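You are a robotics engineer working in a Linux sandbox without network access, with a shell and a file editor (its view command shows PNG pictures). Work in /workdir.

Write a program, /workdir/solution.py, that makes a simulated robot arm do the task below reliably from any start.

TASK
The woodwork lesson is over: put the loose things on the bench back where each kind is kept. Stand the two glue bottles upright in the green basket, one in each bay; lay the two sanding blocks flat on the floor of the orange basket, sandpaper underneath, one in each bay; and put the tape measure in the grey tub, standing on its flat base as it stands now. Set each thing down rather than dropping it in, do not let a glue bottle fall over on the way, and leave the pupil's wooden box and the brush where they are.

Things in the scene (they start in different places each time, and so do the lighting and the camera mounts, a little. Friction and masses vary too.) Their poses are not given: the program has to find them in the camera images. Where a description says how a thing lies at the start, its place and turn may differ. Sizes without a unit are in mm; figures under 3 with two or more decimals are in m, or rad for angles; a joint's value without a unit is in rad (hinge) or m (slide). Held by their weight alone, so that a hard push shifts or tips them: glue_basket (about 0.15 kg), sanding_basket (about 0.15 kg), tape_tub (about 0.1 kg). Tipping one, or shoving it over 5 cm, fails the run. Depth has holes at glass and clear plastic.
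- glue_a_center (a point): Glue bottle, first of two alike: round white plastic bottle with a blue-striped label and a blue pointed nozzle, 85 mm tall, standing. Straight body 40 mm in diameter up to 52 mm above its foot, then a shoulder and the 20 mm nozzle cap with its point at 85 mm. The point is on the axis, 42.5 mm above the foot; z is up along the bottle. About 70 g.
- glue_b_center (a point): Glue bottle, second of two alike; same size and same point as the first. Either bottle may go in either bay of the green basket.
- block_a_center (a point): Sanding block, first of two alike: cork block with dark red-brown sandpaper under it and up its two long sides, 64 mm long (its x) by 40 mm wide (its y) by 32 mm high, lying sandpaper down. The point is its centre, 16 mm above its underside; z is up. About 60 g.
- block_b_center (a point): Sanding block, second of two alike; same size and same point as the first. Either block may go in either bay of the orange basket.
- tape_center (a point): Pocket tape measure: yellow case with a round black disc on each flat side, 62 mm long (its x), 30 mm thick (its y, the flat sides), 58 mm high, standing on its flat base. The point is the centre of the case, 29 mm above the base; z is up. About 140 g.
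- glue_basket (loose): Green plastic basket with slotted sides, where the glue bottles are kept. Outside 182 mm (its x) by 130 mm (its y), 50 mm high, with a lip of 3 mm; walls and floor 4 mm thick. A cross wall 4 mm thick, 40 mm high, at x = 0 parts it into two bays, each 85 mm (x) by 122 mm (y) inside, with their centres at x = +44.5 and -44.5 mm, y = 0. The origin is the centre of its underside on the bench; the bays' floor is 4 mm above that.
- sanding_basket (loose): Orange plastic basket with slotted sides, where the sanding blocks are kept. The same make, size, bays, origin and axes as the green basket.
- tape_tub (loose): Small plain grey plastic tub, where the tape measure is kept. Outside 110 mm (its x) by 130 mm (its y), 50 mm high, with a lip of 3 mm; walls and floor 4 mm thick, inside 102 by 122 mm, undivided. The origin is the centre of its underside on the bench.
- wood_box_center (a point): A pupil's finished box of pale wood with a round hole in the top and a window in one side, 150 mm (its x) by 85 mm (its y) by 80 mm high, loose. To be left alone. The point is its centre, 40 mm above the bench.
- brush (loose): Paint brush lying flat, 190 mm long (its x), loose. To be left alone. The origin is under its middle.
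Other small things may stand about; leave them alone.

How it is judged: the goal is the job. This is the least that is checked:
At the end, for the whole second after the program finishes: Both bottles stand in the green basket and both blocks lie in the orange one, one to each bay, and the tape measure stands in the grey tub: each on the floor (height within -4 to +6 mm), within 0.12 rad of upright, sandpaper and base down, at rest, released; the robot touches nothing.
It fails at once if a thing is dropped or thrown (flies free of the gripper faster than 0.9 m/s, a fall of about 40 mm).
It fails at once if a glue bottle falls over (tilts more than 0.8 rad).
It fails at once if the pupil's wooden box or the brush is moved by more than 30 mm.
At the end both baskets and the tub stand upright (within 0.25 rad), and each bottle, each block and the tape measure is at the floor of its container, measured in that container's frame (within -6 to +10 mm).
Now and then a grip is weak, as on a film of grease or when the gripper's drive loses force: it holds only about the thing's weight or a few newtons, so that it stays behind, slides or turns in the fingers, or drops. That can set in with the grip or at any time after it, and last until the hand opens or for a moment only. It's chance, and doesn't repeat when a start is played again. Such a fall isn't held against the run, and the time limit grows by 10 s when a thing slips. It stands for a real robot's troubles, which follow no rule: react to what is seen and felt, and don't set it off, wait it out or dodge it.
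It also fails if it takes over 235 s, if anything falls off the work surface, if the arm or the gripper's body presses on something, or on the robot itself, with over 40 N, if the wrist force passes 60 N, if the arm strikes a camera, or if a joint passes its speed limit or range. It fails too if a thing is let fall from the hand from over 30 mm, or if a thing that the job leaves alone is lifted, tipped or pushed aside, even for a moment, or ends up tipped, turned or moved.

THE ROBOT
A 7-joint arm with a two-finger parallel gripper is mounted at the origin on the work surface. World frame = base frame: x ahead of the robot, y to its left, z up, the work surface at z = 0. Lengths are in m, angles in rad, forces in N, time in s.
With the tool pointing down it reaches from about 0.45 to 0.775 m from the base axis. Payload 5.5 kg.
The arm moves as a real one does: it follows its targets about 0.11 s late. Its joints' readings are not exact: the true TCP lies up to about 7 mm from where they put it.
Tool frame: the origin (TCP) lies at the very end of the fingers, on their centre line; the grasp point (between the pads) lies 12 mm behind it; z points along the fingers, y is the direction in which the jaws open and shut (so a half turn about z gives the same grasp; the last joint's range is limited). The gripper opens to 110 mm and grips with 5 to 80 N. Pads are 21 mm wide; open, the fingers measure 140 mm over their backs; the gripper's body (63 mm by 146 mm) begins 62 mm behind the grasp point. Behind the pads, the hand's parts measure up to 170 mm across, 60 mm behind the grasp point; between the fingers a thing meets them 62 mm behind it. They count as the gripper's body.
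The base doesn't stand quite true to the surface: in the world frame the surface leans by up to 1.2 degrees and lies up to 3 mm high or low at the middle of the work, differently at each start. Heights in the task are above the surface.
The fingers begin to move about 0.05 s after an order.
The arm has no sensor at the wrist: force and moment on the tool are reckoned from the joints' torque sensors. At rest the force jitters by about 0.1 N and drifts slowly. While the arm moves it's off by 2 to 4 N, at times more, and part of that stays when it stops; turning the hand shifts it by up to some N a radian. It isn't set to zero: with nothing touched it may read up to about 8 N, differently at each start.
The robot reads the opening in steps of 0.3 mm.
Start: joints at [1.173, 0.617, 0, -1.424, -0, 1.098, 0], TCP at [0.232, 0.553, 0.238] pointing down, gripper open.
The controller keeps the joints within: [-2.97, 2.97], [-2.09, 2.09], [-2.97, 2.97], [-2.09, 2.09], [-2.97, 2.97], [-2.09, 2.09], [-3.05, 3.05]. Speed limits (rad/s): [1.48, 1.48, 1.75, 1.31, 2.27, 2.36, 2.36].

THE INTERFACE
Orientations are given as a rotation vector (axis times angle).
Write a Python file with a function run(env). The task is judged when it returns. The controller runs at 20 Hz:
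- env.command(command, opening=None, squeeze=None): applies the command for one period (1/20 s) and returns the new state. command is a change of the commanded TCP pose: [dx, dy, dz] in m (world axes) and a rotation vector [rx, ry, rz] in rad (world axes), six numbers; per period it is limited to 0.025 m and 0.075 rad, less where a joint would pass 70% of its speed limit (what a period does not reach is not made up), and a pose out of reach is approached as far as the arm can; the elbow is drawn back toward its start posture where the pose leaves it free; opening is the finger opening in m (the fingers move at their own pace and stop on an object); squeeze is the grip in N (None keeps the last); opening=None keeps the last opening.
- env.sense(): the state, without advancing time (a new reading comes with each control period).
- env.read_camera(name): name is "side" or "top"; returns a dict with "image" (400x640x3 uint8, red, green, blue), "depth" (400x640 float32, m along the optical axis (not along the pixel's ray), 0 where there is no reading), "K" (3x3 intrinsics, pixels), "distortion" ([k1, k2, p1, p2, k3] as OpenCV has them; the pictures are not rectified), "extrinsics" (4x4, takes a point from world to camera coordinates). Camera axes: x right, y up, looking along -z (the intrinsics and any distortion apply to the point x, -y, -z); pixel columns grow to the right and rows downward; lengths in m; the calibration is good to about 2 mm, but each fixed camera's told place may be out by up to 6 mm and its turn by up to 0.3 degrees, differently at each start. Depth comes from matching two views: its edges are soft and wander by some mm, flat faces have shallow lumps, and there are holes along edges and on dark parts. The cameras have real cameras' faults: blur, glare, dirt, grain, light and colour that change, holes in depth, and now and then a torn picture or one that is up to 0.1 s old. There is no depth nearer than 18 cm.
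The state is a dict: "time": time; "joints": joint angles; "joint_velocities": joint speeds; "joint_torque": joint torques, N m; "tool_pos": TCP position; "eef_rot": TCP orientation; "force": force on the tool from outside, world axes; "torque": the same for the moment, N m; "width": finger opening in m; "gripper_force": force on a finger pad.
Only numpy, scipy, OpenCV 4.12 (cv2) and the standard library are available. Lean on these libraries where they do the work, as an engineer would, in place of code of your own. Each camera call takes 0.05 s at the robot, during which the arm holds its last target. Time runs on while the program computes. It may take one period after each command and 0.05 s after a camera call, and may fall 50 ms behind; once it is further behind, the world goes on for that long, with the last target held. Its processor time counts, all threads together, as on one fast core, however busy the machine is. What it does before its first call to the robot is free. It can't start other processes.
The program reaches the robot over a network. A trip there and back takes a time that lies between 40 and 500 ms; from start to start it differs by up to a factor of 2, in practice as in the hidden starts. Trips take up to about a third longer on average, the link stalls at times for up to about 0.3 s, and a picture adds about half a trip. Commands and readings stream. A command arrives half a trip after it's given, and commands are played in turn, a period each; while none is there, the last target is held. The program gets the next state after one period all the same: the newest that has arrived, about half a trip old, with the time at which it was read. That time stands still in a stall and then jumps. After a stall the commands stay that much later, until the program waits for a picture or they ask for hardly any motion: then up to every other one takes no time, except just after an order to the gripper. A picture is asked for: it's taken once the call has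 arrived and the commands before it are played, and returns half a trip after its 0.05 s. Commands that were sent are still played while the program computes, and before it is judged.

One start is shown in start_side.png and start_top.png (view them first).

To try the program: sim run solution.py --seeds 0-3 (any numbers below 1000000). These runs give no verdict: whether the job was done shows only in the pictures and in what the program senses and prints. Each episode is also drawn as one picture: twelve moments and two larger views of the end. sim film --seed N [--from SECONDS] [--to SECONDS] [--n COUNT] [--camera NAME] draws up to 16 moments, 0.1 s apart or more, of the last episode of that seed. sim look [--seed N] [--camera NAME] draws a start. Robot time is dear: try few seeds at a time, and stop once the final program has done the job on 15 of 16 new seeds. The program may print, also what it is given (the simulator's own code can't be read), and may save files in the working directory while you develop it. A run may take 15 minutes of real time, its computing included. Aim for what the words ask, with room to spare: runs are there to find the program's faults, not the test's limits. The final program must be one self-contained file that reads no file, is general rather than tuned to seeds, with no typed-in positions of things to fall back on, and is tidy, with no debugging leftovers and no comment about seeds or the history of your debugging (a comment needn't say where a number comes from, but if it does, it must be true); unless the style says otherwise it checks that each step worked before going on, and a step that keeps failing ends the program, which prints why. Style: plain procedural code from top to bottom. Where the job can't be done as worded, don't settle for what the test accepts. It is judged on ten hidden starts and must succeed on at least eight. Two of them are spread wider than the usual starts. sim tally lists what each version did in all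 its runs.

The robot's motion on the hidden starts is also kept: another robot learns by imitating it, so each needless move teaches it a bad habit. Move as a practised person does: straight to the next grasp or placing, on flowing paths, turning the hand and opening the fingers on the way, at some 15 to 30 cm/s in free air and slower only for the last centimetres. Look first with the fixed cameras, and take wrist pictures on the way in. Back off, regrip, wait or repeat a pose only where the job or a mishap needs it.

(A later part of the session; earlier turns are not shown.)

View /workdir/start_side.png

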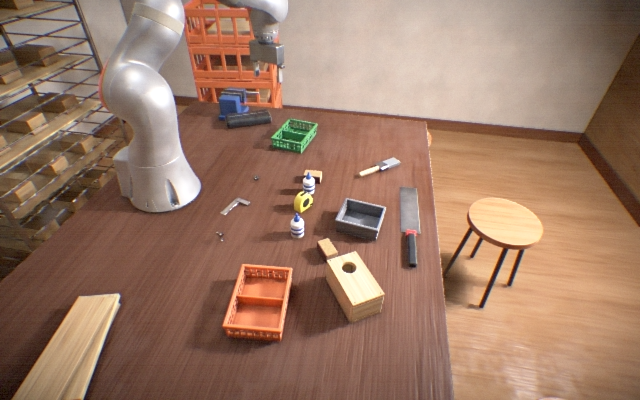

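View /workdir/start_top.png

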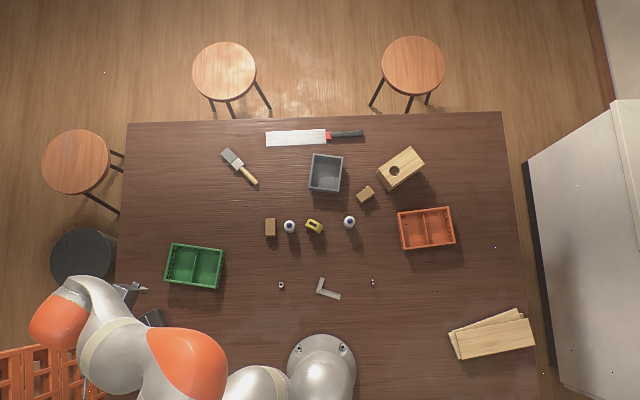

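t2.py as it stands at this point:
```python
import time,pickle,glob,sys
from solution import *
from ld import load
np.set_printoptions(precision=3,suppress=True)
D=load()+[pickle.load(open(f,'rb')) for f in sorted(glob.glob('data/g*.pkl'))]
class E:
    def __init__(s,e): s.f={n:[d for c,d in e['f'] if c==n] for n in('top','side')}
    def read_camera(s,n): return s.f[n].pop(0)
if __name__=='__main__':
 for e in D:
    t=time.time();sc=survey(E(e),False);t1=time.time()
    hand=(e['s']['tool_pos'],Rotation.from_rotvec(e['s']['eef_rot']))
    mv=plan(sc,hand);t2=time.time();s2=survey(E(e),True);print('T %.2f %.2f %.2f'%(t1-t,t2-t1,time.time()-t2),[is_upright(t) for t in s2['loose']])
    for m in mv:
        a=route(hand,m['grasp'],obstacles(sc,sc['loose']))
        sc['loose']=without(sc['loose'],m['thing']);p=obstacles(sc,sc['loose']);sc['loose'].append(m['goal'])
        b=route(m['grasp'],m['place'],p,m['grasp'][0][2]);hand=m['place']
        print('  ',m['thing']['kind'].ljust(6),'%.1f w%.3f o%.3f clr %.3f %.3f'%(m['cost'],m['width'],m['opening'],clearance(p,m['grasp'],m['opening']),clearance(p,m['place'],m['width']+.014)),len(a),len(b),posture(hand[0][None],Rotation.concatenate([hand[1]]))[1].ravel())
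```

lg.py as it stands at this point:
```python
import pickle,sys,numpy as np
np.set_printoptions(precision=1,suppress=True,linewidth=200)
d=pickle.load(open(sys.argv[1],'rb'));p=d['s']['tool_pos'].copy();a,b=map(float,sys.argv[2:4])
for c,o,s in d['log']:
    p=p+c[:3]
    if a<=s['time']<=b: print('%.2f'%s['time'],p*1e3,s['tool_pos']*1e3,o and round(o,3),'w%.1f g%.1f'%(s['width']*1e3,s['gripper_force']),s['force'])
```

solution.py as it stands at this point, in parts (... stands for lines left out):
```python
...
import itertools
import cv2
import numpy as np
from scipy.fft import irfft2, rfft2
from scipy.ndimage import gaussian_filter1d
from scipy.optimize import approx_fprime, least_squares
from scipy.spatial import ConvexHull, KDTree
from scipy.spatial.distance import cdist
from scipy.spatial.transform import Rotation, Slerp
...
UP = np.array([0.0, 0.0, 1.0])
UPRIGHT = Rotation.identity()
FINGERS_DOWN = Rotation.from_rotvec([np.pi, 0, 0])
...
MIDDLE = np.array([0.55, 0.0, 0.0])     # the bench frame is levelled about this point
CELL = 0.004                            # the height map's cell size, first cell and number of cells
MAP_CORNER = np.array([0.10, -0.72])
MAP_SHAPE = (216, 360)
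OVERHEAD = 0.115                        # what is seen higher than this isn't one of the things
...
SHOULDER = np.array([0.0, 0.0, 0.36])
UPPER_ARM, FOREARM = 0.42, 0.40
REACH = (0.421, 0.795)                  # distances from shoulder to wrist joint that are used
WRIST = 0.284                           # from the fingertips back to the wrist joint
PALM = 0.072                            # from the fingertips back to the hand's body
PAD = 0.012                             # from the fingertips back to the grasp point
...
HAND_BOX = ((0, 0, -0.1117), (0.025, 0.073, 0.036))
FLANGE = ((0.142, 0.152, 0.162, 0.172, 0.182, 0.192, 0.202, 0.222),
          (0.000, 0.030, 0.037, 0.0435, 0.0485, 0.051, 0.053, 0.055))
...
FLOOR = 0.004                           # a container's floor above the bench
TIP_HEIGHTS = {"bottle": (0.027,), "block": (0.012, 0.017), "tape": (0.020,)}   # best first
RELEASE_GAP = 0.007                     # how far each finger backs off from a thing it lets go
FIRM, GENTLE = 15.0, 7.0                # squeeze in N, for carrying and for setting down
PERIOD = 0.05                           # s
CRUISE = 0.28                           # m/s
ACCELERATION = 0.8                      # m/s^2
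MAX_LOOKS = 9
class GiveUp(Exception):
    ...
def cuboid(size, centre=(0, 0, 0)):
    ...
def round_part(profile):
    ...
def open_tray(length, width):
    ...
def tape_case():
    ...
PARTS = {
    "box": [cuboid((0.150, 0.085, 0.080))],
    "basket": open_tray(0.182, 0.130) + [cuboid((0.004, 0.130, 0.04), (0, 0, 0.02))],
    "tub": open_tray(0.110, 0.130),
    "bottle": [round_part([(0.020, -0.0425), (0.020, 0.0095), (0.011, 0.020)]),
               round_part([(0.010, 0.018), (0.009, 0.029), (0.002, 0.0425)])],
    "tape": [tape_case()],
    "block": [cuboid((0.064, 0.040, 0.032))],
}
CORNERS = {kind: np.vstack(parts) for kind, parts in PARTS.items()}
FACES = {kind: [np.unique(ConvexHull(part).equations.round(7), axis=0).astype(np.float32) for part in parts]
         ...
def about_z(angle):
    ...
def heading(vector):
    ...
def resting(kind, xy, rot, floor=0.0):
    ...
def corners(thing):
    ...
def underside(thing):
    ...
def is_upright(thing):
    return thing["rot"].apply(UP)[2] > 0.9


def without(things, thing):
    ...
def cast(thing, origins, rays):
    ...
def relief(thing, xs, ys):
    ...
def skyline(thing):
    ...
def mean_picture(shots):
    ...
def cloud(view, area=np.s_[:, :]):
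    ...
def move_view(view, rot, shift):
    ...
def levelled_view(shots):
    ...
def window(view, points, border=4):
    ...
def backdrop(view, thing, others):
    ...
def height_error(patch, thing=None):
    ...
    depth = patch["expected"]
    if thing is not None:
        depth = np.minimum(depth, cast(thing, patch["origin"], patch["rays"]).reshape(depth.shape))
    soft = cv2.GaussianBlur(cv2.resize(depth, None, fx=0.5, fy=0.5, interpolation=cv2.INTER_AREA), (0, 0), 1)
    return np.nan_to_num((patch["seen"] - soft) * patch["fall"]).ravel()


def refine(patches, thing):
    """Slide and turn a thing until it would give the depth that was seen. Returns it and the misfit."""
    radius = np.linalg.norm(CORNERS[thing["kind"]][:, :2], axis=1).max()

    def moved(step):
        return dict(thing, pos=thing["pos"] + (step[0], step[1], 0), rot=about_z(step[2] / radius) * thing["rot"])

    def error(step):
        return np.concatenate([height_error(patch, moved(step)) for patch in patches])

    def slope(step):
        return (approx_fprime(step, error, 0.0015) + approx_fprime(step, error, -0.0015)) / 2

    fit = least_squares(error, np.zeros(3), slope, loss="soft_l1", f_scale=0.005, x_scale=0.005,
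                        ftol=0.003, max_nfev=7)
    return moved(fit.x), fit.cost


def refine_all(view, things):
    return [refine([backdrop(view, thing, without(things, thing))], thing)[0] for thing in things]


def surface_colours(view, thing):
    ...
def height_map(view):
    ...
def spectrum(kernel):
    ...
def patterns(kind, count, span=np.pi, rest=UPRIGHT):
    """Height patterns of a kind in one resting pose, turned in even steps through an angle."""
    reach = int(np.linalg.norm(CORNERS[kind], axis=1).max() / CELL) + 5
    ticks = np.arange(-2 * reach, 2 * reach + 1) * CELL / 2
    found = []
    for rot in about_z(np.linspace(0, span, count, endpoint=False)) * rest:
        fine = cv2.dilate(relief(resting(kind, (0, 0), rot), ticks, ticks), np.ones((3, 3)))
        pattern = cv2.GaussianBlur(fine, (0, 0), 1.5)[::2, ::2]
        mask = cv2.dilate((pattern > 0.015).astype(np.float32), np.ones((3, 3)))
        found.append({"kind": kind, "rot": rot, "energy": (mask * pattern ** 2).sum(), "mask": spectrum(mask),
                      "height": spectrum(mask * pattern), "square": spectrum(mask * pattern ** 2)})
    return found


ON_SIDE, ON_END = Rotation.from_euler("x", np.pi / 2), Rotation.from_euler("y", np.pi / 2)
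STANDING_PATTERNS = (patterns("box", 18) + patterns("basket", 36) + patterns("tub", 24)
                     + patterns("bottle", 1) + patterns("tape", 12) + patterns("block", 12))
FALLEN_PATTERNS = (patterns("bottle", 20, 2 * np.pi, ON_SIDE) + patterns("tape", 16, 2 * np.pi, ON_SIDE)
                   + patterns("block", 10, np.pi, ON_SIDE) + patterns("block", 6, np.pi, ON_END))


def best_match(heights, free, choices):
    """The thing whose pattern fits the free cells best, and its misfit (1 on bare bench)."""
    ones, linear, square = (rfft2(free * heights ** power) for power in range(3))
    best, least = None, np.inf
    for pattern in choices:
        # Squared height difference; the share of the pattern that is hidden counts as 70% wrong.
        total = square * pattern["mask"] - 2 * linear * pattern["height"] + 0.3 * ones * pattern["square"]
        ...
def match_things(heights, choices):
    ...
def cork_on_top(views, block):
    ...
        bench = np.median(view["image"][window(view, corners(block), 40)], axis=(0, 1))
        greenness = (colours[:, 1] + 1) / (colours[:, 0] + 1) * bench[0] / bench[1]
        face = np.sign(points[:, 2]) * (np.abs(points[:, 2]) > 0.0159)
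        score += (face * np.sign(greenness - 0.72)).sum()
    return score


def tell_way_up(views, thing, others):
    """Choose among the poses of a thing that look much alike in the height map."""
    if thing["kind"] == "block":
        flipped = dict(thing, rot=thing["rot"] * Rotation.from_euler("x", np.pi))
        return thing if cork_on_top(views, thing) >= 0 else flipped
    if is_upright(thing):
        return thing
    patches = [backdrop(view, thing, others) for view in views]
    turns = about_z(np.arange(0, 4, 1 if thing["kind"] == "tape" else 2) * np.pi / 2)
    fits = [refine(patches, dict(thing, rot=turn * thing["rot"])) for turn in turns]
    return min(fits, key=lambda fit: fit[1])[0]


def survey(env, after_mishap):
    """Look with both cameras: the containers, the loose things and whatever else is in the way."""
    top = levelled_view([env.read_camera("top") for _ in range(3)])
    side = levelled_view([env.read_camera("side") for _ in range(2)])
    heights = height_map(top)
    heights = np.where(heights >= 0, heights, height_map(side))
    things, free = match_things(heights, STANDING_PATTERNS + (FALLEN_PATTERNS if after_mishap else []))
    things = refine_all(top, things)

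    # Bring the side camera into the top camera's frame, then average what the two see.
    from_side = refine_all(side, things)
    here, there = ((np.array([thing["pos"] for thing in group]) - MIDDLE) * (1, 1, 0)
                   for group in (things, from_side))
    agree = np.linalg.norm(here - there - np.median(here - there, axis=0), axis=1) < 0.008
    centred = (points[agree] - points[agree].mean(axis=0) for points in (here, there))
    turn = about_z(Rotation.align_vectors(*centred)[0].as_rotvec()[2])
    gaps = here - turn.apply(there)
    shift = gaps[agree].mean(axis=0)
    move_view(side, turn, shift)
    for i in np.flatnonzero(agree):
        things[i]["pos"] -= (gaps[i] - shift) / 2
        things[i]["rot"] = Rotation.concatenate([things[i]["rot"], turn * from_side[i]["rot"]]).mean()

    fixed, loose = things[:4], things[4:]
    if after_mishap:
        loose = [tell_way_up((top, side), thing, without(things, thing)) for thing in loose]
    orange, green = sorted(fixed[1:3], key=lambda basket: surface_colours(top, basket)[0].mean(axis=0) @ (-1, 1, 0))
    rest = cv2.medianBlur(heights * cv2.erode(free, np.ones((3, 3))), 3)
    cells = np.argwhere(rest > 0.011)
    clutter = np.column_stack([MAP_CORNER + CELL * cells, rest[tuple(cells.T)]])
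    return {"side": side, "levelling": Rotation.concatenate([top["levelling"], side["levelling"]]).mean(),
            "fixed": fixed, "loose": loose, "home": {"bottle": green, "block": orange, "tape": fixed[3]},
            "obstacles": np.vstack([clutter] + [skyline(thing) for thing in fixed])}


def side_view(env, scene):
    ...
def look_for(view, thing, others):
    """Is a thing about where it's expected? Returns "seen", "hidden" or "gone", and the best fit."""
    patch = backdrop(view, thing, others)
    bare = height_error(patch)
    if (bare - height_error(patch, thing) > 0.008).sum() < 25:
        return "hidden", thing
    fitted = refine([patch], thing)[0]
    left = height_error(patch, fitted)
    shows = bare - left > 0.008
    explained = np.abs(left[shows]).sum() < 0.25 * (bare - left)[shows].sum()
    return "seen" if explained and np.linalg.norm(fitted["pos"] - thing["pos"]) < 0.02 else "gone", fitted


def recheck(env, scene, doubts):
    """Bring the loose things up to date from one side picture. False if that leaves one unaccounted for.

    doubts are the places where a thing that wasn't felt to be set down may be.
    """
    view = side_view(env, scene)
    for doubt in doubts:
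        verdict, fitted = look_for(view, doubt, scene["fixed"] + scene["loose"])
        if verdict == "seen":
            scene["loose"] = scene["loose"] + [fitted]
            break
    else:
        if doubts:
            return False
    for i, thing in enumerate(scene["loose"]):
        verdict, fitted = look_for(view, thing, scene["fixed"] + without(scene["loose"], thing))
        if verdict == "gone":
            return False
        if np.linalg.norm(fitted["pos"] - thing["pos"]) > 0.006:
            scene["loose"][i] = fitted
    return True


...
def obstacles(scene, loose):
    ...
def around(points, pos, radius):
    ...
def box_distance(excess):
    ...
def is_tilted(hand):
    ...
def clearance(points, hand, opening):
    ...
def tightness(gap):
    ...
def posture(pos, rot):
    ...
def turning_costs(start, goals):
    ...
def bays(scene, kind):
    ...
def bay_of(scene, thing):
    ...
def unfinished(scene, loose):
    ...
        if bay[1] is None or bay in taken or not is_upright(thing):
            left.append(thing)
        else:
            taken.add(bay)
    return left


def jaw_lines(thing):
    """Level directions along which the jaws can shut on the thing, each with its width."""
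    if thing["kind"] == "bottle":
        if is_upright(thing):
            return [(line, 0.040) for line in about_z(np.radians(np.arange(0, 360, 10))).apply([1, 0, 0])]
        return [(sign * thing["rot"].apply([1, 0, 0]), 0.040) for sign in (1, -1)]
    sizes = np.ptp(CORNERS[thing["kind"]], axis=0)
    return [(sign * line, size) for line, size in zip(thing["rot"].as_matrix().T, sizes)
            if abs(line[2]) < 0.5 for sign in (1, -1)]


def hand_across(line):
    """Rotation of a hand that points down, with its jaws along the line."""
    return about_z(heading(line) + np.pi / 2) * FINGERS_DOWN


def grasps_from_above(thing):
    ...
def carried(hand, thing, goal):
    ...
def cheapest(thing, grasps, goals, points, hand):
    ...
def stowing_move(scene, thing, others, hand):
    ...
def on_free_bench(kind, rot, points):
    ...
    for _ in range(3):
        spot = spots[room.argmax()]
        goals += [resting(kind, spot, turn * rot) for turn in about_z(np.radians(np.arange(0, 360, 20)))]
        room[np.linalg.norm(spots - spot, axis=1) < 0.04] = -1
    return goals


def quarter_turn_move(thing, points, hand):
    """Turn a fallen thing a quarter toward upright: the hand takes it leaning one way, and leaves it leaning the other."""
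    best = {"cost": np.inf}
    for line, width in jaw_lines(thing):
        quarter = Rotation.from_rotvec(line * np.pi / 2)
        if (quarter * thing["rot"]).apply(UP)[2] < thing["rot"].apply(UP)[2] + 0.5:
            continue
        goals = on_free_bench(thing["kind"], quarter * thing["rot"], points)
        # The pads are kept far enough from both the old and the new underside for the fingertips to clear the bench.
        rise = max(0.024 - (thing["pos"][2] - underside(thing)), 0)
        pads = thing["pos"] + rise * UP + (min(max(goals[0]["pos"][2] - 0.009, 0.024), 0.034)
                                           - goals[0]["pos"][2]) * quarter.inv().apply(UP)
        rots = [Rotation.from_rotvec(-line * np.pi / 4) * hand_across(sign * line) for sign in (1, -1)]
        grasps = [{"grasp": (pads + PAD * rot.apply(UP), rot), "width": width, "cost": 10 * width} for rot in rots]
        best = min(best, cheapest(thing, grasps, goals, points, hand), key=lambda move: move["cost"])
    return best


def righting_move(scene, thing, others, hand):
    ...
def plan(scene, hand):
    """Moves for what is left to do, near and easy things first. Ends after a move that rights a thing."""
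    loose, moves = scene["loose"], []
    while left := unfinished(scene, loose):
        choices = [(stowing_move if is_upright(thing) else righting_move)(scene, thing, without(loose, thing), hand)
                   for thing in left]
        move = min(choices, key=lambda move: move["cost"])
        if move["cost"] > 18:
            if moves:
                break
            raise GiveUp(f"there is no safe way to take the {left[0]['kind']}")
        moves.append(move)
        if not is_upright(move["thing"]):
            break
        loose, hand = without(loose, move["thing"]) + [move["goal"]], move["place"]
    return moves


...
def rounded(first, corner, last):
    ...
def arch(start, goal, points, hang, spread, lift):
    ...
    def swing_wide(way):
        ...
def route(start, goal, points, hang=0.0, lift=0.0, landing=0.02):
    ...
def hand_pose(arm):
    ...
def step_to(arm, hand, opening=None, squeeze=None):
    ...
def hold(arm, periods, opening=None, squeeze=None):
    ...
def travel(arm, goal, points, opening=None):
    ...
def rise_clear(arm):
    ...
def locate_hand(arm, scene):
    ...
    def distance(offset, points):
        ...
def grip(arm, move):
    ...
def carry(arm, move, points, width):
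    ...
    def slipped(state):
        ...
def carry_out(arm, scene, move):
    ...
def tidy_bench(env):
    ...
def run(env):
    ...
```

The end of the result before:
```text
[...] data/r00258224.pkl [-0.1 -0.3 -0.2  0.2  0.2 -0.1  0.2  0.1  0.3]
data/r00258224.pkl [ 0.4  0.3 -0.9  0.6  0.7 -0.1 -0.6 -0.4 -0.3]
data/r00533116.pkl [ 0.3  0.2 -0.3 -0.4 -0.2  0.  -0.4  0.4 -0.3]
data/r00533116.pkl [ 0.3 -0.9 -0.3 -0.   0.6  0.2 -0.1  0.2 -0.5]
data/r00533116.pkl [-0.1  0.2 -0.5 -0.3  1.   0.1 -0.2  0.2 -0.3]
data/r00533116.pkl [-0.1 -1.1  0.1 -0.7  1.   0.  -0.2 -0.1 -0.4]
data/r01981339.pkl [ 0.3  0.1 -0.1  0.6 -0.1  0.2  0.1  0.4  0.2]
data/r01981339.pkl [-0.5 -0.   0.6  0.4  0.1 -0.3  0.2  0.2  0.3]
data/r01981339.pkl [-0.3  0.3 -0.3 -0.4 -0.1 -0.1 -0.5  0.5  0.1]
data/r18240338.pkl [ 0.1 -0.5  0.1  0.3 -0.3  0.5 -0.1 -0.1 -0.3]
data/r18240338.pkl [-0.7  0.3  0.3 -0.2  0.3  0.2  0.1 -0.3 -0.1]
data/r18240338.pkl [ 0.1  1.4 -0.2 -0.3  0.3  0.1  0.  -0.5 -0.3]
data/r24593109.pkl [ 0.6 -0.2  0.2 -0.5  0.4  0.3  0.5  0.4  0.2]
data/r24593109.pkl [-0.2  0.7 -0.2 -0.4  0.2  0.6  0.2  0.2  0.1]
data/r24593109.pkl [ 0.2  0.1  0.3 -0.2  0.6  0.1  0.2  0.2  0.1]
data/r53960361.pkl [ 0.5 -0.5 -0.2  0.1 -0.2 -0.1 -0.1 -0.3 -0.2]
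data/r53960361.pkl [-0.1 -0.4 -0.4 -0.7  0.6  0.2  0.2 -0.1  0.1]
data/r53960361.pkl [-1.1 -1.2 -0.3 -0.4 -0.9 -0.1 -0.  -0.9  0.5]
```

```bash
cd /workdir; python3 - <<'E'
s=open('solution.py').read()
def rep(a,b):
    global s
    assert s.count(a)==1,a
    s=s.replace(a,b)
def between(a,b,new):
    global s
    i=s.index(a);j=s.index(b,i);s=s[:i]+new+s[j:]
rep('.apply(UP)[2] > 0.9\n','.apply(UP)[2] > 0.99\n')
between('def refine(patches','    def error(step)','''def refine(patches, thing, hinge=None):
    """Slide and turn a thing until it would give the depth that was seen. Returns it and the misfit.

    With a hinge, an axis in its own frame, the thing may also rise and lean about that axis.
    """
    radius = np.linalg.norm(CORNERS[thing["kind"]][:, :2], axis=1).max()

    def moved(step):
        pos, rot = thing["pos"] + (step[0], step[1], 0), about_z(step[2] / radius) * thing["rot"]
        if hinge is not None:
            pos, rot = pos + step[3] * UP, rot * Rotation.from_rotvec(hinge * step[4] / radius)
        return dict(thing, pos=pos, rot=rot)

''')
rep('''    fit = least_squares(error, np.zeros(3), slope, loss="soft_l1", f_scale=0.005, x_scale=0.005,
                        ftol=0.003, max_nfev=7)
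    return moved(fit.x), fit.cost
''','''    freedoms, tries = (3, 7) if hinge is None else (5, 10)
    fit = least_squares(error, np.zeros(freedoms), slope, loss="soft_l1", f_scale=0.005, x_scale=0.005,
                        ftol=0.003, max_nfev=tries)
    return moved(fit.x), fit.cost


def unexplained(patch, thing):
    """The depth error that is left on the thing's pixels, as a share of what it accounts for."""
    left = height_error(patch, thing)
    accounted = height_error(patch) - left
    shows = accounted > 0.008
    return np.abs(left[shows]).sum() / accounted[shows].sum() if shows.any() else np.inf
''')
between('def tell_way_up','def survey','''def level_axes(thing):
    """The thing's own axes that lie level, and that it can be gripped along or lean about."""
    if thing["kind"] == "bottle":
        return about_z(np.radians(np.arange(0, 180, 10))).apply([1, 0, 0]) if is_upright(thing) else np.eye(3)[:1]
    return np.eye(3)[np.abs(thing["rot"].as_matrix()[2]) < 0.1]


def examine(views, thing, others):
    """Look closely at a thing that may have fallen: which way up is it, and does it lean on something?"""
    patches = [backdrop(view, thing, others) for view in views]
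    ways_round = 1 if thing["kind"] == "block" or is_upright(thing) else 4
    thing, misfit = min((refine(patches, dict(thing, rot=turn * thing["rot"]))
                         for turn in about_z(np.arange(ways_round) * np.pi / 2)), key=lambda fit: fit[1])
    if unexplained(patches[0], thing) > 0.12:
        hinges = level_axes(thing)
        starts = [(dict(thing, pos=thing["pos"] + 0.008 * UP, rot=thing["rot"] * Rotation.from_rotvec(hinge * lean)), hinge)
                  for hinge in hinges[::len(hinges) // 4 + 1] for lean in (-0.4, 0.4)]
        leaning, less, hinge = min(((*refine(patches, start, hinge), hinge) for start, hinge in starts),
                                   key=lambda fit: fit[1])
        if less < 0.75 * misfit and thing["rot"].inv().apply(UP) @ leaning["rot"].inv().apply(UP) < 0.98:
            spin = about_z(heading(hinge)) if thing["kind"] == "bottle" else UPRIGHT
            thing = dict(leaning, rot=leaning["rot"] * spin)
    if thing["kind"] == "block" and cork_on_top(views, thing) < 0:
        thing = dict(thing, rot=thing["rot"] * Rotation.from_euler("x", np.pi))
    return thing


''')
rep('tell_way_up((top','examine((top')
between('    bare = height_error(patch)\n','def recheck','''    if (height_error(patch) - height_error(patch, thing) > 0.008).sum() < 25:
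        return "hidden", thing
    fitted = refine([patch], thing)[0]
    there = unexplained(patch, fitted) < 0.25 and np.linalg.norm(fitted["pos"] - thing["pos"]) < 0.02
    return "seen" if there else "gone", fitted


''')
between('def jaw_lines','def hand_across','''def jaw_lines(thing):
    """Level directions along which the jaws can shut on the thing, each with its width."""
    return [(sign * thing["rot"].apply(axis), 0.040 if thing["kind"] == "bottle" else np.ptp(CORNERS[thing["kind"]] @ axis))
            for axis in level_axes(thing) for sign in (1, -1)]


''')
between('def quarter_turn_move','def plan(','''def tipping_move(thing, line, width, angle, points, hand):
    """Turn a thing about the jaw line: the hand takes it leaning one way and leaves it leaning the other."""
    turn = Rotation.from_rotvec(line * angle)
    goals = on_free_bench(thing["kind"], turn * thing["rot"], points)
    # The pads stay far enough from the old and the new underside for the fingertips to clear the bench.
    before, after = thing["pos"][2] - underside(thing), goals[0]["pos"][2]
    pads = (thing["pos"] + max(0.024 - before, 0) * UP
            + (np.clip(after - 0.009, 0.024, 0.034) - after) * turn.inv().apply(UP))
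    leans = np.linspace(max(angle - 0.85, 0), min(angle, 0.85), 3)
    rots = [Rotation.from_rotvec(-line * lean) * hand_across(sign * line) for lean in leans for sign in (1, -1)]
    grasps = [{"grasp": (pads + PAD * rot.apply(UP), rot), "width": width, "cost": 10 * width} for rot in rots]
    return cheapest(thing, grasps, goals, points, hand)


def righting_move(thing, points, hand):
    """Turn a thing upright; one that is upside down is turned half of the way."""
    moves = [{"cost": np.inf}]
    up = thing["rot"].apply(UP)
    for line, width in jaw_lines(thing):
        angle = np.arctan2(np.cross(up, UP) @ line, up[2])
        if abs(up @ line) < 0.5 and angle > 0:
            moves.append(tipping_move(thing, line, width, angle - np.pi / 2 * (angle > 2.0), points, hand))
    return min(moves, key=lambda move: move["cost"])


def rescue_move(scene, thing, others, hand):
    """Right a fallen thing where it lies or, if the hand can't lean there, first lay it where it can."""
    points = obstacles(scene, others)
    move = righting_move(thing, points, hand)
    if move["cost"] < 9:
        return move
    goals = on_free_bench(thing["kind"], thing["rot"], points)[:18]
    above = (goals[0]["pos"], hand_across(about_z(np.pi / 2).apply(goals[0]["pos"])))
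    goals = [goal for goal in goals if righting_move(goal, points, above)["cost"] < 6]
    if not goals:
        return move
    return min(move, cheapest(thing, grasps_from_above(thing), goals, points, hand), key=lambda move: move["cost"])


''')
rep('else righting_move)','else rescue_move)')
rep('''FALLEN_PATTERNS = (patterns("bottle", 20, 2 * np.pi, ON_SIDE) + patterns("tape", 16, 2 * np.pi, ON_SIDE)
''','''FALLEN_PATTERNS = (patterns("bottle", 20, 2 * np.pi, ON_SIDE) + patterns("tape", 16, 2 * np.pi, ON_SIDE)
''')
open('solution.py','w').write(s)
E
cat > t3.py <<'E'
# synthetic mishaps: repaint one thing of a recorded start in another pose
import time,sys,copy
from solution import *
import solution as S
from t2 import D,E
rng=np.random.default_rng(int(sys.argv[1]))
def paint(e,sc,old,new):
    out=[]
    top=levelled_view([d for c,d in e['f'] if c=='top'][:3])
    for c,d in e['f']:
        v=dict(top if c=='top' else sc['side']);v['depth']=d['depth'];dep=d['depth'].copy();img=d['image'].copy()
        others=sc['fixed']+without(sc['loose'],old)
        for th,draw in((old,None),(new,new)):
            a=window(v,corners(th));p=backdrop(v,th,others);z=p['expected']
            hit=cast(th,p['origin'],p['rays']).reshape(z.shape)
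            m=cv2.dilate(cv2.resize(np.isfinite(hit).astype('u1'),None,fx=.5,fy=.5),np.ones((7,7)))>0
            if draw: z=np.minimum(z,hit)
            z=cv2.GaussianBlur(cv2.resize(z,None,fx=.5,fy=.5,interpolation=cv2.INTER_AREA),(0,0),1.1)
            r=np.random.default_rng(len(c));w=[cv2.GaussianBlur(r.normal(size=z.shape).astype('f4'),(0,0),4)*7 for _ in 'uv']
            u,vv=np.meshgrid(np.arange(z.shape[1],dtype='f4'),np.arange(z.shape[0],dtype='f4'))
            z=cv2.remap(z,u+w[0],vv+w[1],1,borderMode=cv2.BORDER_REPLICATE)+cv2.GaussianBlur(rng.normal(size=z.shape),(0,0),1)*.012
            dep[a][m]=z[m]
        out.append((c,dict(d,depth=dep)))
    return {'f':out}
S.cork_on_top=lambda v,b: b['rot'].apply(UP)@TRUE['rot'].apply(UP) if np.linalg.norm(b['pos']-TRUE['pos'])<.03 else 1
for e in D:
    sc=survey(E(e),False);hand=(e['s']['tool_pos'],Rotation.from_rotvec(e['s']['eef_rot']))
    for case in('lie','lean','tape','blean'):
        kind={'lie':'bottle','lean':'bottle','tape':'tape','blean':'block'}[case]
        old=[t for t in sc['loose'] if t['kind']==kind][0];pts=obstacles(sc,without(sc['loose'],old));h=sc['home'][kind]
        if case in('lie','tape'):
            while 1:
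                xy=about_z(rng.uniform(-.6,.6)).apply([rng.uniform(.45,.7),0,0])
                if len(around(pts,xy,.07))==0 and all(np.linalg.norm(f['pos'][:2]-xy[:2])>.09 for f in sc['fixed']):break
            new=resting(kind,xy,about_z(rng.uniform(0,6.3))*ON_SIDE)
        else:
            ang=.65 if case=='lean' else .55;sg=rng.choice([-1,1])
            new=resting(kind,h['pos']+h['rot'].apply([sg*(.06 if case=='lean' else .03),0,0]),h['rot']*Rotation.from_euler('y',sg*ang),FLOOR)
        TRUE=new;t=time.time()
        try:
            s2=survey(E(paint(e,sc,old,new)),True);t1=time.time()
            f=min(s2['loose'],key=lambda t:np.linalg.norm(t['pos']-new['pos']))
            msg='%s pos %.1f up %.2f nonupright %d'%(f['kind'],np.linalg.norm(f['pos']-new['pos'])*1e3,np.arccos(min(1,f['rot'].apply(UP)@new['rot'].apply(UP))),sum(not is_upright(t) for t in s2['loose']))
            m=rescue_move(s2,f,without(s2['loose'],f),hand) if not is_upright(f) else {'cost':-1}
            print(case,msg,'cost %.1f'%m['cost'],'goal' in m and is_upright(m['goal']),'t %.1f %.1f'%(t1-t,time.time()-t1))
        except GiveUp as g: print(case,g)
E
OPENBLAS_NUM_THREADS=1 python3 t3.py 0 | sort
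```

```text
blean block pos 0.9 up 0.05 nonupright 1 cost 4.5 True t 1.5 0.0
blean block pos 1.3 up 0.04 nonupright 1 cost 4.4 True t 1.5 0.0
blean block pos 1.4 up 0.04 nonupright 1 cost 4.2 True t 1.0 0.0
blean block pos 1.5 up 0.05 nonupright 1 cost 5.8 True t 1.0 0.0
blean block pos 12.4 up 1.47 nonupright 1 cost 9.9 False t 0.9 0.2
blean block pos 2.1 up 0.08 nonupright 1 cost 4.3 True t 0.9 0.0
blean block pos 2.9 up 0.06 nonupright 1 cost 3.2 True t 1.3 0.0
blean block pos 3.1 up 0.04 nonupright 1 cost 4.6 True t 1.9 0.0
blean block pos 3.1 up 0.56 nonupright 1 cost 6.8 True t 1.1 0.0
blean block pos 3.3 up 1.43 nonupright 1 cost inf False t 1.0 0.0
blean block pos 5.4 up 1.39 nonupright 1 cost inf False t 0.9 0.0
lean block pos 134.8 up 0.65 nonupright 1 cost -1.0 False t 1.9 0.0
lean bottle pos 0.8 up 0.06 nonupright 1 cost 4.7 True t 2.0 0.0
lean bottle pos 1.2 up 0.04 nonupright 1 cost 4.1 True t 1.5 0.0
lean bottle pos 1.3 up 0.12 nonupright 1 cost 4.6 True t 1.8 0.0
lean bottle pos 2.0 up 0.07 nonupright 1 cost 4.5 True t 2.0 0.0
lean bottle pos 2.2 up 0.06 nonupright 1 cost 3.8 True t 1.3 0.0
lean bottle pos 206.1 up 0.65 nonupright 1 cost -1.0 False t 1.3 0.0
lean bottle pos 219.9 up 0.65 nonupright 1 cost -1.0 False t 1.0 0.0
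lean bottle pos 3.5 up 0.03 nonupright 1 cost 3.5 True t 1.4 0.0
lean bottle pos 332.3 up 2.20 nonupright 1 cost 8.7 False t 1.2 0.3
lean tape pos 239.2 up 0.65 nonupright 1 cost -1.0 False t 1.4 0.0
lie bottle pos 0.6 up 0.05 nonupright 1 cost 5.1 True t 1.1 0.0
lie bottle pos 0.7 up 0.03 nonupright 1 cost 5.4 True t 1.0 0.0
lie bottle pos 1.1 up 0.02 nonupright 1 cost 6.4 True t 1.2 0.0
lie bottle pos 1.3 up 0.04 nonupright 1 cost 2.9 False t 1.5 0.3
lie bottle pos 1.4 up 0.00 nonupright 1 cost 2.9 False t 0.9 0.2
lie bottle pos 1.5 up 0.09 nonupright 1 cost 2.2 False t 1.5 0.3
lie bottle pos 1.6 up 0.00 nonupright 1 cost 2.8 False t 1.5 0.3
lie bottle pos 1.7 up 0.03 nonupright 1 cost 6.3 True t 1.1 0.0
lie bottle pos 2.0 up 0.04 nonupright 1 cost 5.1 True t 0.9 0.0
lie bottle pos 2.2 up 0.04 nonupright 1 cost 4.5 True t 1.7 0.0
lie bottle pos 2.4 up 0.01 nonupright 1 cost 8.4 True t 1.1 0.0
tape tape pos 0.8 up 0.02 nonupright 1 cost 6.8 False t 0.9 0.3
tape tape pos 1.0 up 0.06 nonupright 1 cost 6.0 False t 1.8 0.3
tape tape pos 1.3 up 0.00 nonupright 1 cost 6.7 True t 0.9 0.0
tape tape pos 1.6 up 0.03 nonupright 1 cost 6.8 False t 0.8 0.2
tape tape pos 1.7 up 0.05 nonupright 1 cost 4.1 True t 0.9 0.0
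tape tape pos 1.8 up 0.02 nonupright 1 cost 7.0 False t 0.9 0.2
tape tape pos 1.9 up 0.01 nonupright 1 cost 6.9 False t 0.8 0.2
tape tape pos 2.0 up 0.10 nonupright 1 cost 6.7 False t 0.8 0.3
tape tape pos 2.1 up 0.07 nonupright 1 cost 5.6 False t 1.4 0.4
tape tape pos 2.3 up 0.05 nonupright 1 cost 6.4 True t 1.5 0.0
tape tape pos 2.4 up 0.04 nonupright 1 cost 5.7 False t 1.6 0.3
```

```bash
cd /workdir; python3 - <<'E'
s=open('solution.py').read()
def rep(a,b):
    global s
    assert s.count(a)==1,a
    s=s.replace(a,b)
def between(a,b,new):
    global s
    i=s.index(a);j=s.index(b,i);s=s[:i]+new+s[j:]
between('def examine','    if thing["kind"] == "block" and cork','''def fit_leaning(patches, thing):
    """The best fit of a thing that leans out of its present resting pose or out of the upright one."""
    rests = [thing["rot"]]
    if not is_upright(thing):
        rests.append(Rotation.align_vectors(UP, thing["rot"].apply(UP))[0] * thing["rot"])
    fits = []
    for rest in rests:
        hinges = level_axes(dict(thing, rot=rest))
        for hinge, lean in itertools.product(hinges[::len(hinges) // 4 + 1], (-0.45, 0.45)):
            start = resting(thing["kind"], thing["pos"], rest * Rotation.from_rotvec(hinge * lean), underside(thing))
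            if thing["kind"] == "bottle":       # it's round, so its x axis is put along the hinge
                start["rot"], hinge = start["rot"] * about_z(heading(hinge)), np.eye(3)[0]
            fits.append(refine(patches, start, hinge))
    return min(fits, key=lambda fit: fit[1])


def examine(views, thing, others):
    """Look closely at a thing that may have fallen: which way up is it, and does it lean on something?"""
    patches = [backdrop(view, thing, others) for view in views]
    ways_round = 1 if thing["kind"] == "block" or is_upright(thing) else 4
    thing, misfit = min((refine(patches, dict(thing, rot=turn * thing["rot"]))
                         for turn in about_z(np.arange(ways_round) * np.pi / 2)), key=lambda fit: fit[1])
    if unexplained(patches[0], thing) > 0.12:
        leaning, less = fit_leaning(patches, thing)
        if less < 0.75 * misfit and np.abs(leaning["rot"].as_matrix()[2]).max() < 0.98:
            thing = leaning
''')
rep('''patterns("block", 6, np.pi, ON_END))
''','''patterns("block", 6, np.pi, ON_END))
# These only find a leaning bottle; how it leans is fitted afterwards.
FALLEN_PATTERNS += [dict(pattern, rot=UPRIGHT)
                    for pattern in patterns("bottle", 12, 2 * np.pi, Rotation.from_euler("x", 0.7))]
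''')
open('solution.py','w').write(s)
E
OPENBLAS_NUM_THREADS=1 python3 t3.py 1 | sort
cat > sab.py <<'E'

_plan=plan;_recheck=recheck;_st={'n':0,'r':0}
def plan(scene,hand):
    _st['n']+=1
    mode=MODES[_st['mode']]
    if _st['n']>1:
        mv=_plan(scene,hand)
        if not [m for m in mv if not is_upright(m['thing'])]: print('ALL UPRIGHT, left:',len(mv)); return [m for m in mv if m['thing']['kind']==mode[0]][:1]*(_st['n']<4 and mode[0]=='tape')
        return [min((rescue_move(scene,t,without(scene['loose'],t),hand) for t in scene['loose'] if not is_upright(t)),key=lambda m:m['cost'])]
    c=[]
    for t in scene['loose']:
        if t['kind']!=mode[0]: continue
        o=without(scene['loose'],t)
        if mode[1] is None:
            m=stowing_move(scene,t,o,hand);d=scene['home']['block']['pos']-m['goal']['pos'];d[2]=0;d*=.02/np.linalg.norm(d)
            m['place']=(m['place'][0]+d+.014*UP,m['place'][1]);c.append(m);continue
        for l,w in jaw_lines(t):
            if abs(w-mode[1])<.001: c.append(tipping_move(t,l,w,np.pi/2,obstacles(scene,o),hand))
    return [min(c,key=lambda m:m['cost'])]
def recheck(env,scene,doubts):
    _st['r']+=1
    if _st['r']==1: _recheck(env,scene,doubts); return False
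    return _recheck(env,scene,doubts)
_cork=cork_on_top
def cork_on_top(views,b):
    r=_cork(views,b);print('  cork',[_cork([v],b) for v in views]);return r
MODES=[('block',.064),('block',.04),('tape',.062),('block',None)]
E
for m in 0 1 2 3; do (cat solution.py dbg.py sab.py; echo "_st['mode']=$m"; cat wrap.py) > dev.py; sim run dev.py --seeds $((m==0?4:m==1?6:m==2?6:3)); done
```

```text
blean block pos 1.0 up 0.02 nonupright 1 cost 4.2 True t 1.9 0.0
blean block pos 1.4 up 0.01 nonupright 1 cost 4.5 True t 1.1 0.0
blean block pos 1.5 up 0.02 nonupright 1 cost 4.6 True t 1.1 0.0
blean block pos 1.5 up 0.05 nonupright 1 cost 5.5 True t 1.5 0.0
blean block pos 2.2 up 0.02 nonupright 1 cost 4.7 True t 1.1 0.0
blean block pos 2.4 up 0.04 nonupright 1 cost 2.5 True t 0.9 0.0
blean block pos 2.4 up 1.53 nonupright 1 cost inf False t 1.0 0.0
blean block pos 2.6 up 0.02 nonupright 1 cost 4.1 True t 1.6 0.0
blean block pos 2.6 up 0.14 nonupright 1 cost 3.3 True t 1.0 0.0
blean block pos 3.5 up 0.10 nonupright 1 cost 4.5 True t 1.5 0.0
blean bottle pos 231.6 up 0.55 nonupright 1 cost -1.0 False t 0.9 0.0
lean bottle pos 0.8 up 0.05 nonupright 1 cost 3.7 True t 2.1 0.0
lean bottle pos 0.8 up 0.07 nonupright 1 cost 4.7 True t 1.8 0.0
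lean bottle pos 1.0 up 0.02 nonupright 1 cost 4.5 True t 1.6 0.0
lean bottle pos 1.7 up 0.09 nonupright 1 cost 4.0 True t 1.9 0.0
lean bottle pos 1.9 up 0.11 nonupright 1 cost 4.7 True t 1.8 0.0
lean bottle pos 2.0 up 0.12 nonupright 1 cost 3.4 True t 1.2 0.0
lean bottle pos 2.4 up 0.06 nonupright 1 cost 4.8 True t 1.5 0.0
lean bottle pos 2.9 up 0.03 nonupright 1 cost 3.5 True t 1.4 0.0
lean bottle pos 257.8 up 0.65 nonupright 1 cost -1.0 False t 1.4 0.0
lean bottle pos 3.4 up 0.05 nonupright 1 cost 3.0 True t 1.2 0.0
lean bottle pos 3.5 up 0.05 nonupright 1 cost 3.3 True t 1.4 0.0
lie bottle pos 0.4 up 0.04 nonupright 1 cost 6.5 True t 1.6 0.0
lie bottle pos 1.0 up 0.02 nonupright 1 cost 4.6 True t 1.0 0.0
lie bottle pos 1.2 up 0.07 nonupright 1 cost 3.0 False t 1.5 0.2
lie bottle pos 1.5 up 0.01 nonupright 1 cost 2.9 False t 1.8 0.3
lie bottle pos 1.6 up 0.00 nonupright 1 cost 2.0 False t 0.9 0.3
lie bottle pos 1.7 up 0.07 nonupright 1 cost 5.1 True t 1.5 0.0
lie bottle pos 2.1 up 0.03 nonupright 1 cost 3.5 False t 2.1 0.2
lie bottle pos 2.2 up 0.02 nonupright 1 cost 2.1 False t 1.3 0.3
lie bottle pos 2.2 up 0.08 nonupright 1 cost 5.7 True t 0.9 0.0
lie bottle pos 2.3 up 0.01 nonupright 1 cost 2.2 False t 1.2 0.3
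lie bottle pos 2.6 up 0.03 nonupright 1 cost 2.3 False t 1.1 0.3
tape tape pos 0.9 up 0.06 nonupright 1 cost 4.8 True t 0.8 0.0
tape tape pos 1.2 up 0.00 nonupright 1 cost 5.7 False t 1.4 0.3
tape tape pos 1.6 up 0.01 nonupright 1 cost 6.7 True t 0.8 0.0
tape tape pos 1.6 up 0.03 nonupright 1 cost 6.8 False t 1.3 0.3
tape tape pos 1.8 up 0.00 nonupright 1 cost 6.1 False t 0.9 0.2
tape tape pos 1.8 up 0.00 nonupright 1 cost 6.9 False t 0.9 0.2
tape tape pos 1.9 up 0.05 nonupright 1 cost 5.9 False t 0.8 0.2
tape tape pos 2.0 up 0.04 nonupright 1 cost 6.0 True t 1.0 0.0
tape tape pos 2.2 up 0.02 nonupright 1 cost 6.4 False t 1.8 0.2
tape tape pos 2.2 up 0.08 nonupright 1 cost 6.7 False t 1.5 0.3
tape tape pos 2.9 up 0.00 nonupright 1 cost 6.8 False t 0.9 0.2
seed 4: ran (30.56 s, 2.57 s of it while the program computed)
  peaks (forces smoothed over 0.04 s; joint_speed as a share of its limit): {'wrist_N': 4.75, 'joint_speed': 0.54}
  printed:
    t=6.2 block cost 5.4 w 0.064 True
    the block wasn't felt to touch down
      look block gone [ 17.  -64.6]
      look block seen [-1.6 -2.9]
      look tape seen [2.4 1.1]
      look block seen [-0.8  1.2]
      look bottle seen [ 1.6 -1.1]
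      look bottle seen [ 0.4 -4.7]
      look block seen [ 0.  -0.1]
      cork [np.float64(186.0), np.float64(131.0)]
      cork [np.float64(35.0), np.float64(-39.0)]
    SURVEY [('block', array([0.447, 0.019, 0.016]), array([0., 0., 1.])), ('tape', array([ 0.448, -0.071,  0.029]), array([0., 0., 1.])), ('bottle', array([0.44 , 0.219, 0.042]), array([0., 0., 1.])), ('bottle', array([ 0.499, -0.224,  0.042]), array([0., 0., 1.])), ('block', array([0.383, 0.351, 0.02 ]), array([-0.4,  0.9, -0. ]))]
    t=20.1 block cost 3.7 w 0.064 True
    the block wasn't felt to touch down
      look block gone [-3.5 -5.5]
      look block seen [-5.5 -4.6]
      look block seen [-1.  1.]
      look tape seen [1.9 0. ]
      look bottle seen [ 0.2 -2.9]
      look bottle seen [ 0.8 -1.3]
      look block seen [0.3 0.3]
    ALL UPRIGHT, left: 5
    everything is put away
    data/r53960361.pkl
seed 4 drawn, picture: /workdir/pics/film_22_4.png
1 run
seed 6: ran (9.87 s, 0.72 s of it while the program computed)
  peaks (forces smoothed over 0.04 s; joint_speed as a share of its limit): {'wrist_N': 2.43, 'joint_speed': 0.44}
  printed:
    stopped: can't find the hand in the side camera's picture
    data/r09764419.pkl
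seed 6 drawn, picture: /workdir/pics/film_23_6.png
1 run
seed 6: ran (42.08 s, 3.04 s of it while the program computed)
  peaks (forces smoothed over 0.04 s; joint_speed as a share of its limit): {'wrist_N': 4.37, 'joint_speed': 0.49}
  printed:
    t=7.0 tape cost 5.2 w 0.062 True
    the tape wasn't felt to touch down
      look tape gone [-27.5  15.8]
      look tape seen [-5.6 -9.1]
      look block seen [-1.5 -1.8]
      look bottle seen [-0.5 -1.6]
      look bottle seen [-0.8  0.8]
      look block seen [-1.3 -1.5]
      look tape seen [-0.7  0.4]
      cork [np.float64(192.0), np.float64(131.0)]
      cork [np.float64(178.0), np.float64(149.0)]
    SURVEY [('bottle', array([0.361, 0.217, 0.042]), array([0., 0., 1.])), ('block', array([ 0.417, -0.021,  0.016]), array([0., 0., 1.])), ('tape', array([0.461, 0.112, 0.015]), array([ 0.1,  1. , -0. ])), ('block', array([ 0.542, -0.048,  0.016]), array([0., 0., 1.])), ('bottle', array([0.588, 0.158, 0.042]), array([0., 0., 1.]))]
    t=23.7 tape cost 4.8 w 0.062 True
    the tape wasn't felt to touch down
      look tape gone [-9.6 29.8]
      look tape seen [-6.9  6.2]
      look bottle seen [-1.4  1.1]
      look block seen [ 0.5 -2.2]
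      look block seen [ 1.6 -0.5]
      look bottle seen [ 0. -0.]
      look tape seen [-0.  0.]
    ALL UPRIGHT, left: 5
    t=34.3 tape cost 1.8 w 0.03 False
    no good grip on the tape
      look tape seen [-0.6  4. ]
      look bottle seen [-1.   0.6]
      look block seen [-0.1 -2.1]
      look block seen [ 0.4 -1.8]
      look bottle seen [-0.2  0.9]
      look tape seen [0. 0.]
    ALL UPRIGHT, left: 5
    everything is put away
    data/r09764419.pkl
seed 6 drawn, picture: /workdir/pics/film_24_6.png
1 run
seed 3: stopped at 29.49 s: the force at the wrist passed 60 N (29.49 s, 3.98 s of it while the program computed)
  peaks (forces smoothed over 0.04 s; joint_speed as a share of its limit): {'wrist_N': 60.77, 'joint_speed': 0.53}
  printed:
    t=6.9 block cost 2.5 w 0.04 False
      look tape seen [-0.9  0.4]
      look block seen [-0.4  0.1]
      look bottle seen [0.5 1.1]
      look bottle seen [-1.  -0.9]
      look block gone [ -6.1 -22.6]
      cork [np.float64(185.0), np.float64(123.0)]
      cork [np.float64(-64.0), np.float64(0.0)]
    SURVEY [('block', array([0.428, 0.084, 0.016]), array([0., 0., 1.])), ('tape', array([ 0.454, -0.025,  0.029]), array([0., 0., 1.])), ('bottle', array([0.357, 0.243, 0.042]), array([0., 0., 1.])), ('bottle', array([ 0.543, -0.153,  0.042]), array([0., 0., 1.])), ('block', array([ 0.12 , -0.705,  0.02 ]), array([-0.,  1., -0.]))]
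    t=22.8 block cost 23.0 w 0.032 False
seed 3 drawn, picture: /workdir/pics/film_25_3.png
1 run
```

```bash
cd /workdir; sim film --seed 6 --from 22 --to 40 --n 16;  sim film --seed 4 --from 7 --to 29 --n 16; python3 lg.py data/r09764419.pkl 36 39 | cut -c1-110 | awk 'NR%3==0'
```

View /workdir/pics/film_24_6.png

View /workdir/pics/film_25_3.png

```text
picture: /workdir/pics/part_2_6.png
picture: /workdir/pics/part_3_4.png
36.16 [460.6 131.8  47.3] [461.4 131.5 111.8] 0.054 w53.9 g0.0 [-5.8 -4.3  0.7]
36.29 [460.4 131.8  37.9] [461.3 131.9 102.8] 0.054 w53.9 g0.0 [-6.9 -3.4 -0.4]
36.40 [460.4 131.8  33.4] [461.2 132.1  89.7] 0.054 w53.9 g0.0 [-5.1 -3.8  3. ]
36.59 [460.4 131.8  33.4] [460.6 131.8  57. ] 0.038 w53.9 g0.0 [-5.4 -4.3 -1.4]
36.76 [460.4 131.8  33.4] [460.3 131.7  42.4] 0.024 w53.9 g0.0 [-4.9 -3.3  0.1]
36.88 [460.4 131.8  33.4] [460.4 131.8  39.8] 0.024 w53.9 g0.0 [-5.6 -3.6  1.3]
37.06 [460.4 131.8  33.4] [460.4 131.8  34.4] 0.024 w52.9 g0.0 [-5.8 -4.   0. ]
37.17 [460.4 131.8  33.4] [460.3 131.8  33.5] 0.024 w43.6 g0.0 [-5.6 -4.1  1.1]
37.31 [460.4 131.8  33.4] [460.4 131.8  33.4] 0.024 w36.3 g12.3 [-6.7 -4.4  2.4]
37.49 [460.4 131.8  33.4] [460.4 131.8  33.4] 0.024 w36.3 g12.3 [-6.7 -4.7  2.5]
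37.65 [460.4 131.8  33.4] [460.4 131.8  33.4] 0.024 w36.3 g12.3 [-6.7 -4.7  2.5]
37.81 [460.4 131.8  33.4] [460.4 131.8  33.4] 0.024 w36.3 g12.2 [-6.8 -4.7  2.4]
37.92 [460.4 131.8  33.4] [460.4 131.8  33.4] 0.024 w36.3 g12.2 [-6.7 -4.9  2.3]
38.06 [460.4 131.8  33.4] [460.4 131.8  33.4] 0.024 w36.3 g12.2 [-6.6 -4.8  2.3]
38.24 [460.4 131.8  33.4] [460.4 131.8  33.4] 0.024 w36.3 g12.2 [-6.6 -4.9  2.2]
38.41 [460.4 131.8  33.4] [460.4 131.8  33.4] 0.024 w36.3 g12.2 [-6.7 -4.9  2.2]
38.56 [460.4 131.8  33.4] [460.4 131.8  33.4] 0.054 w36.3 g12.2 [-6.7 -4.9  2.1]
38.68 [460.4 131.8  34.8] [460.4 131.7  33.4] None w36.3 g12.2 [-6.6 -5.   2.2]
38.84 [460.6 131.8  48.4] [460.4 131.8  33.4] None w36.3 g12.2 [-6.6 -5.   2.1]
38.99 [460.9 131.7  79.3] [460.4 131.8  33.4] None w36.3 g12.2 [-6.6 -4.8  2.1]
```

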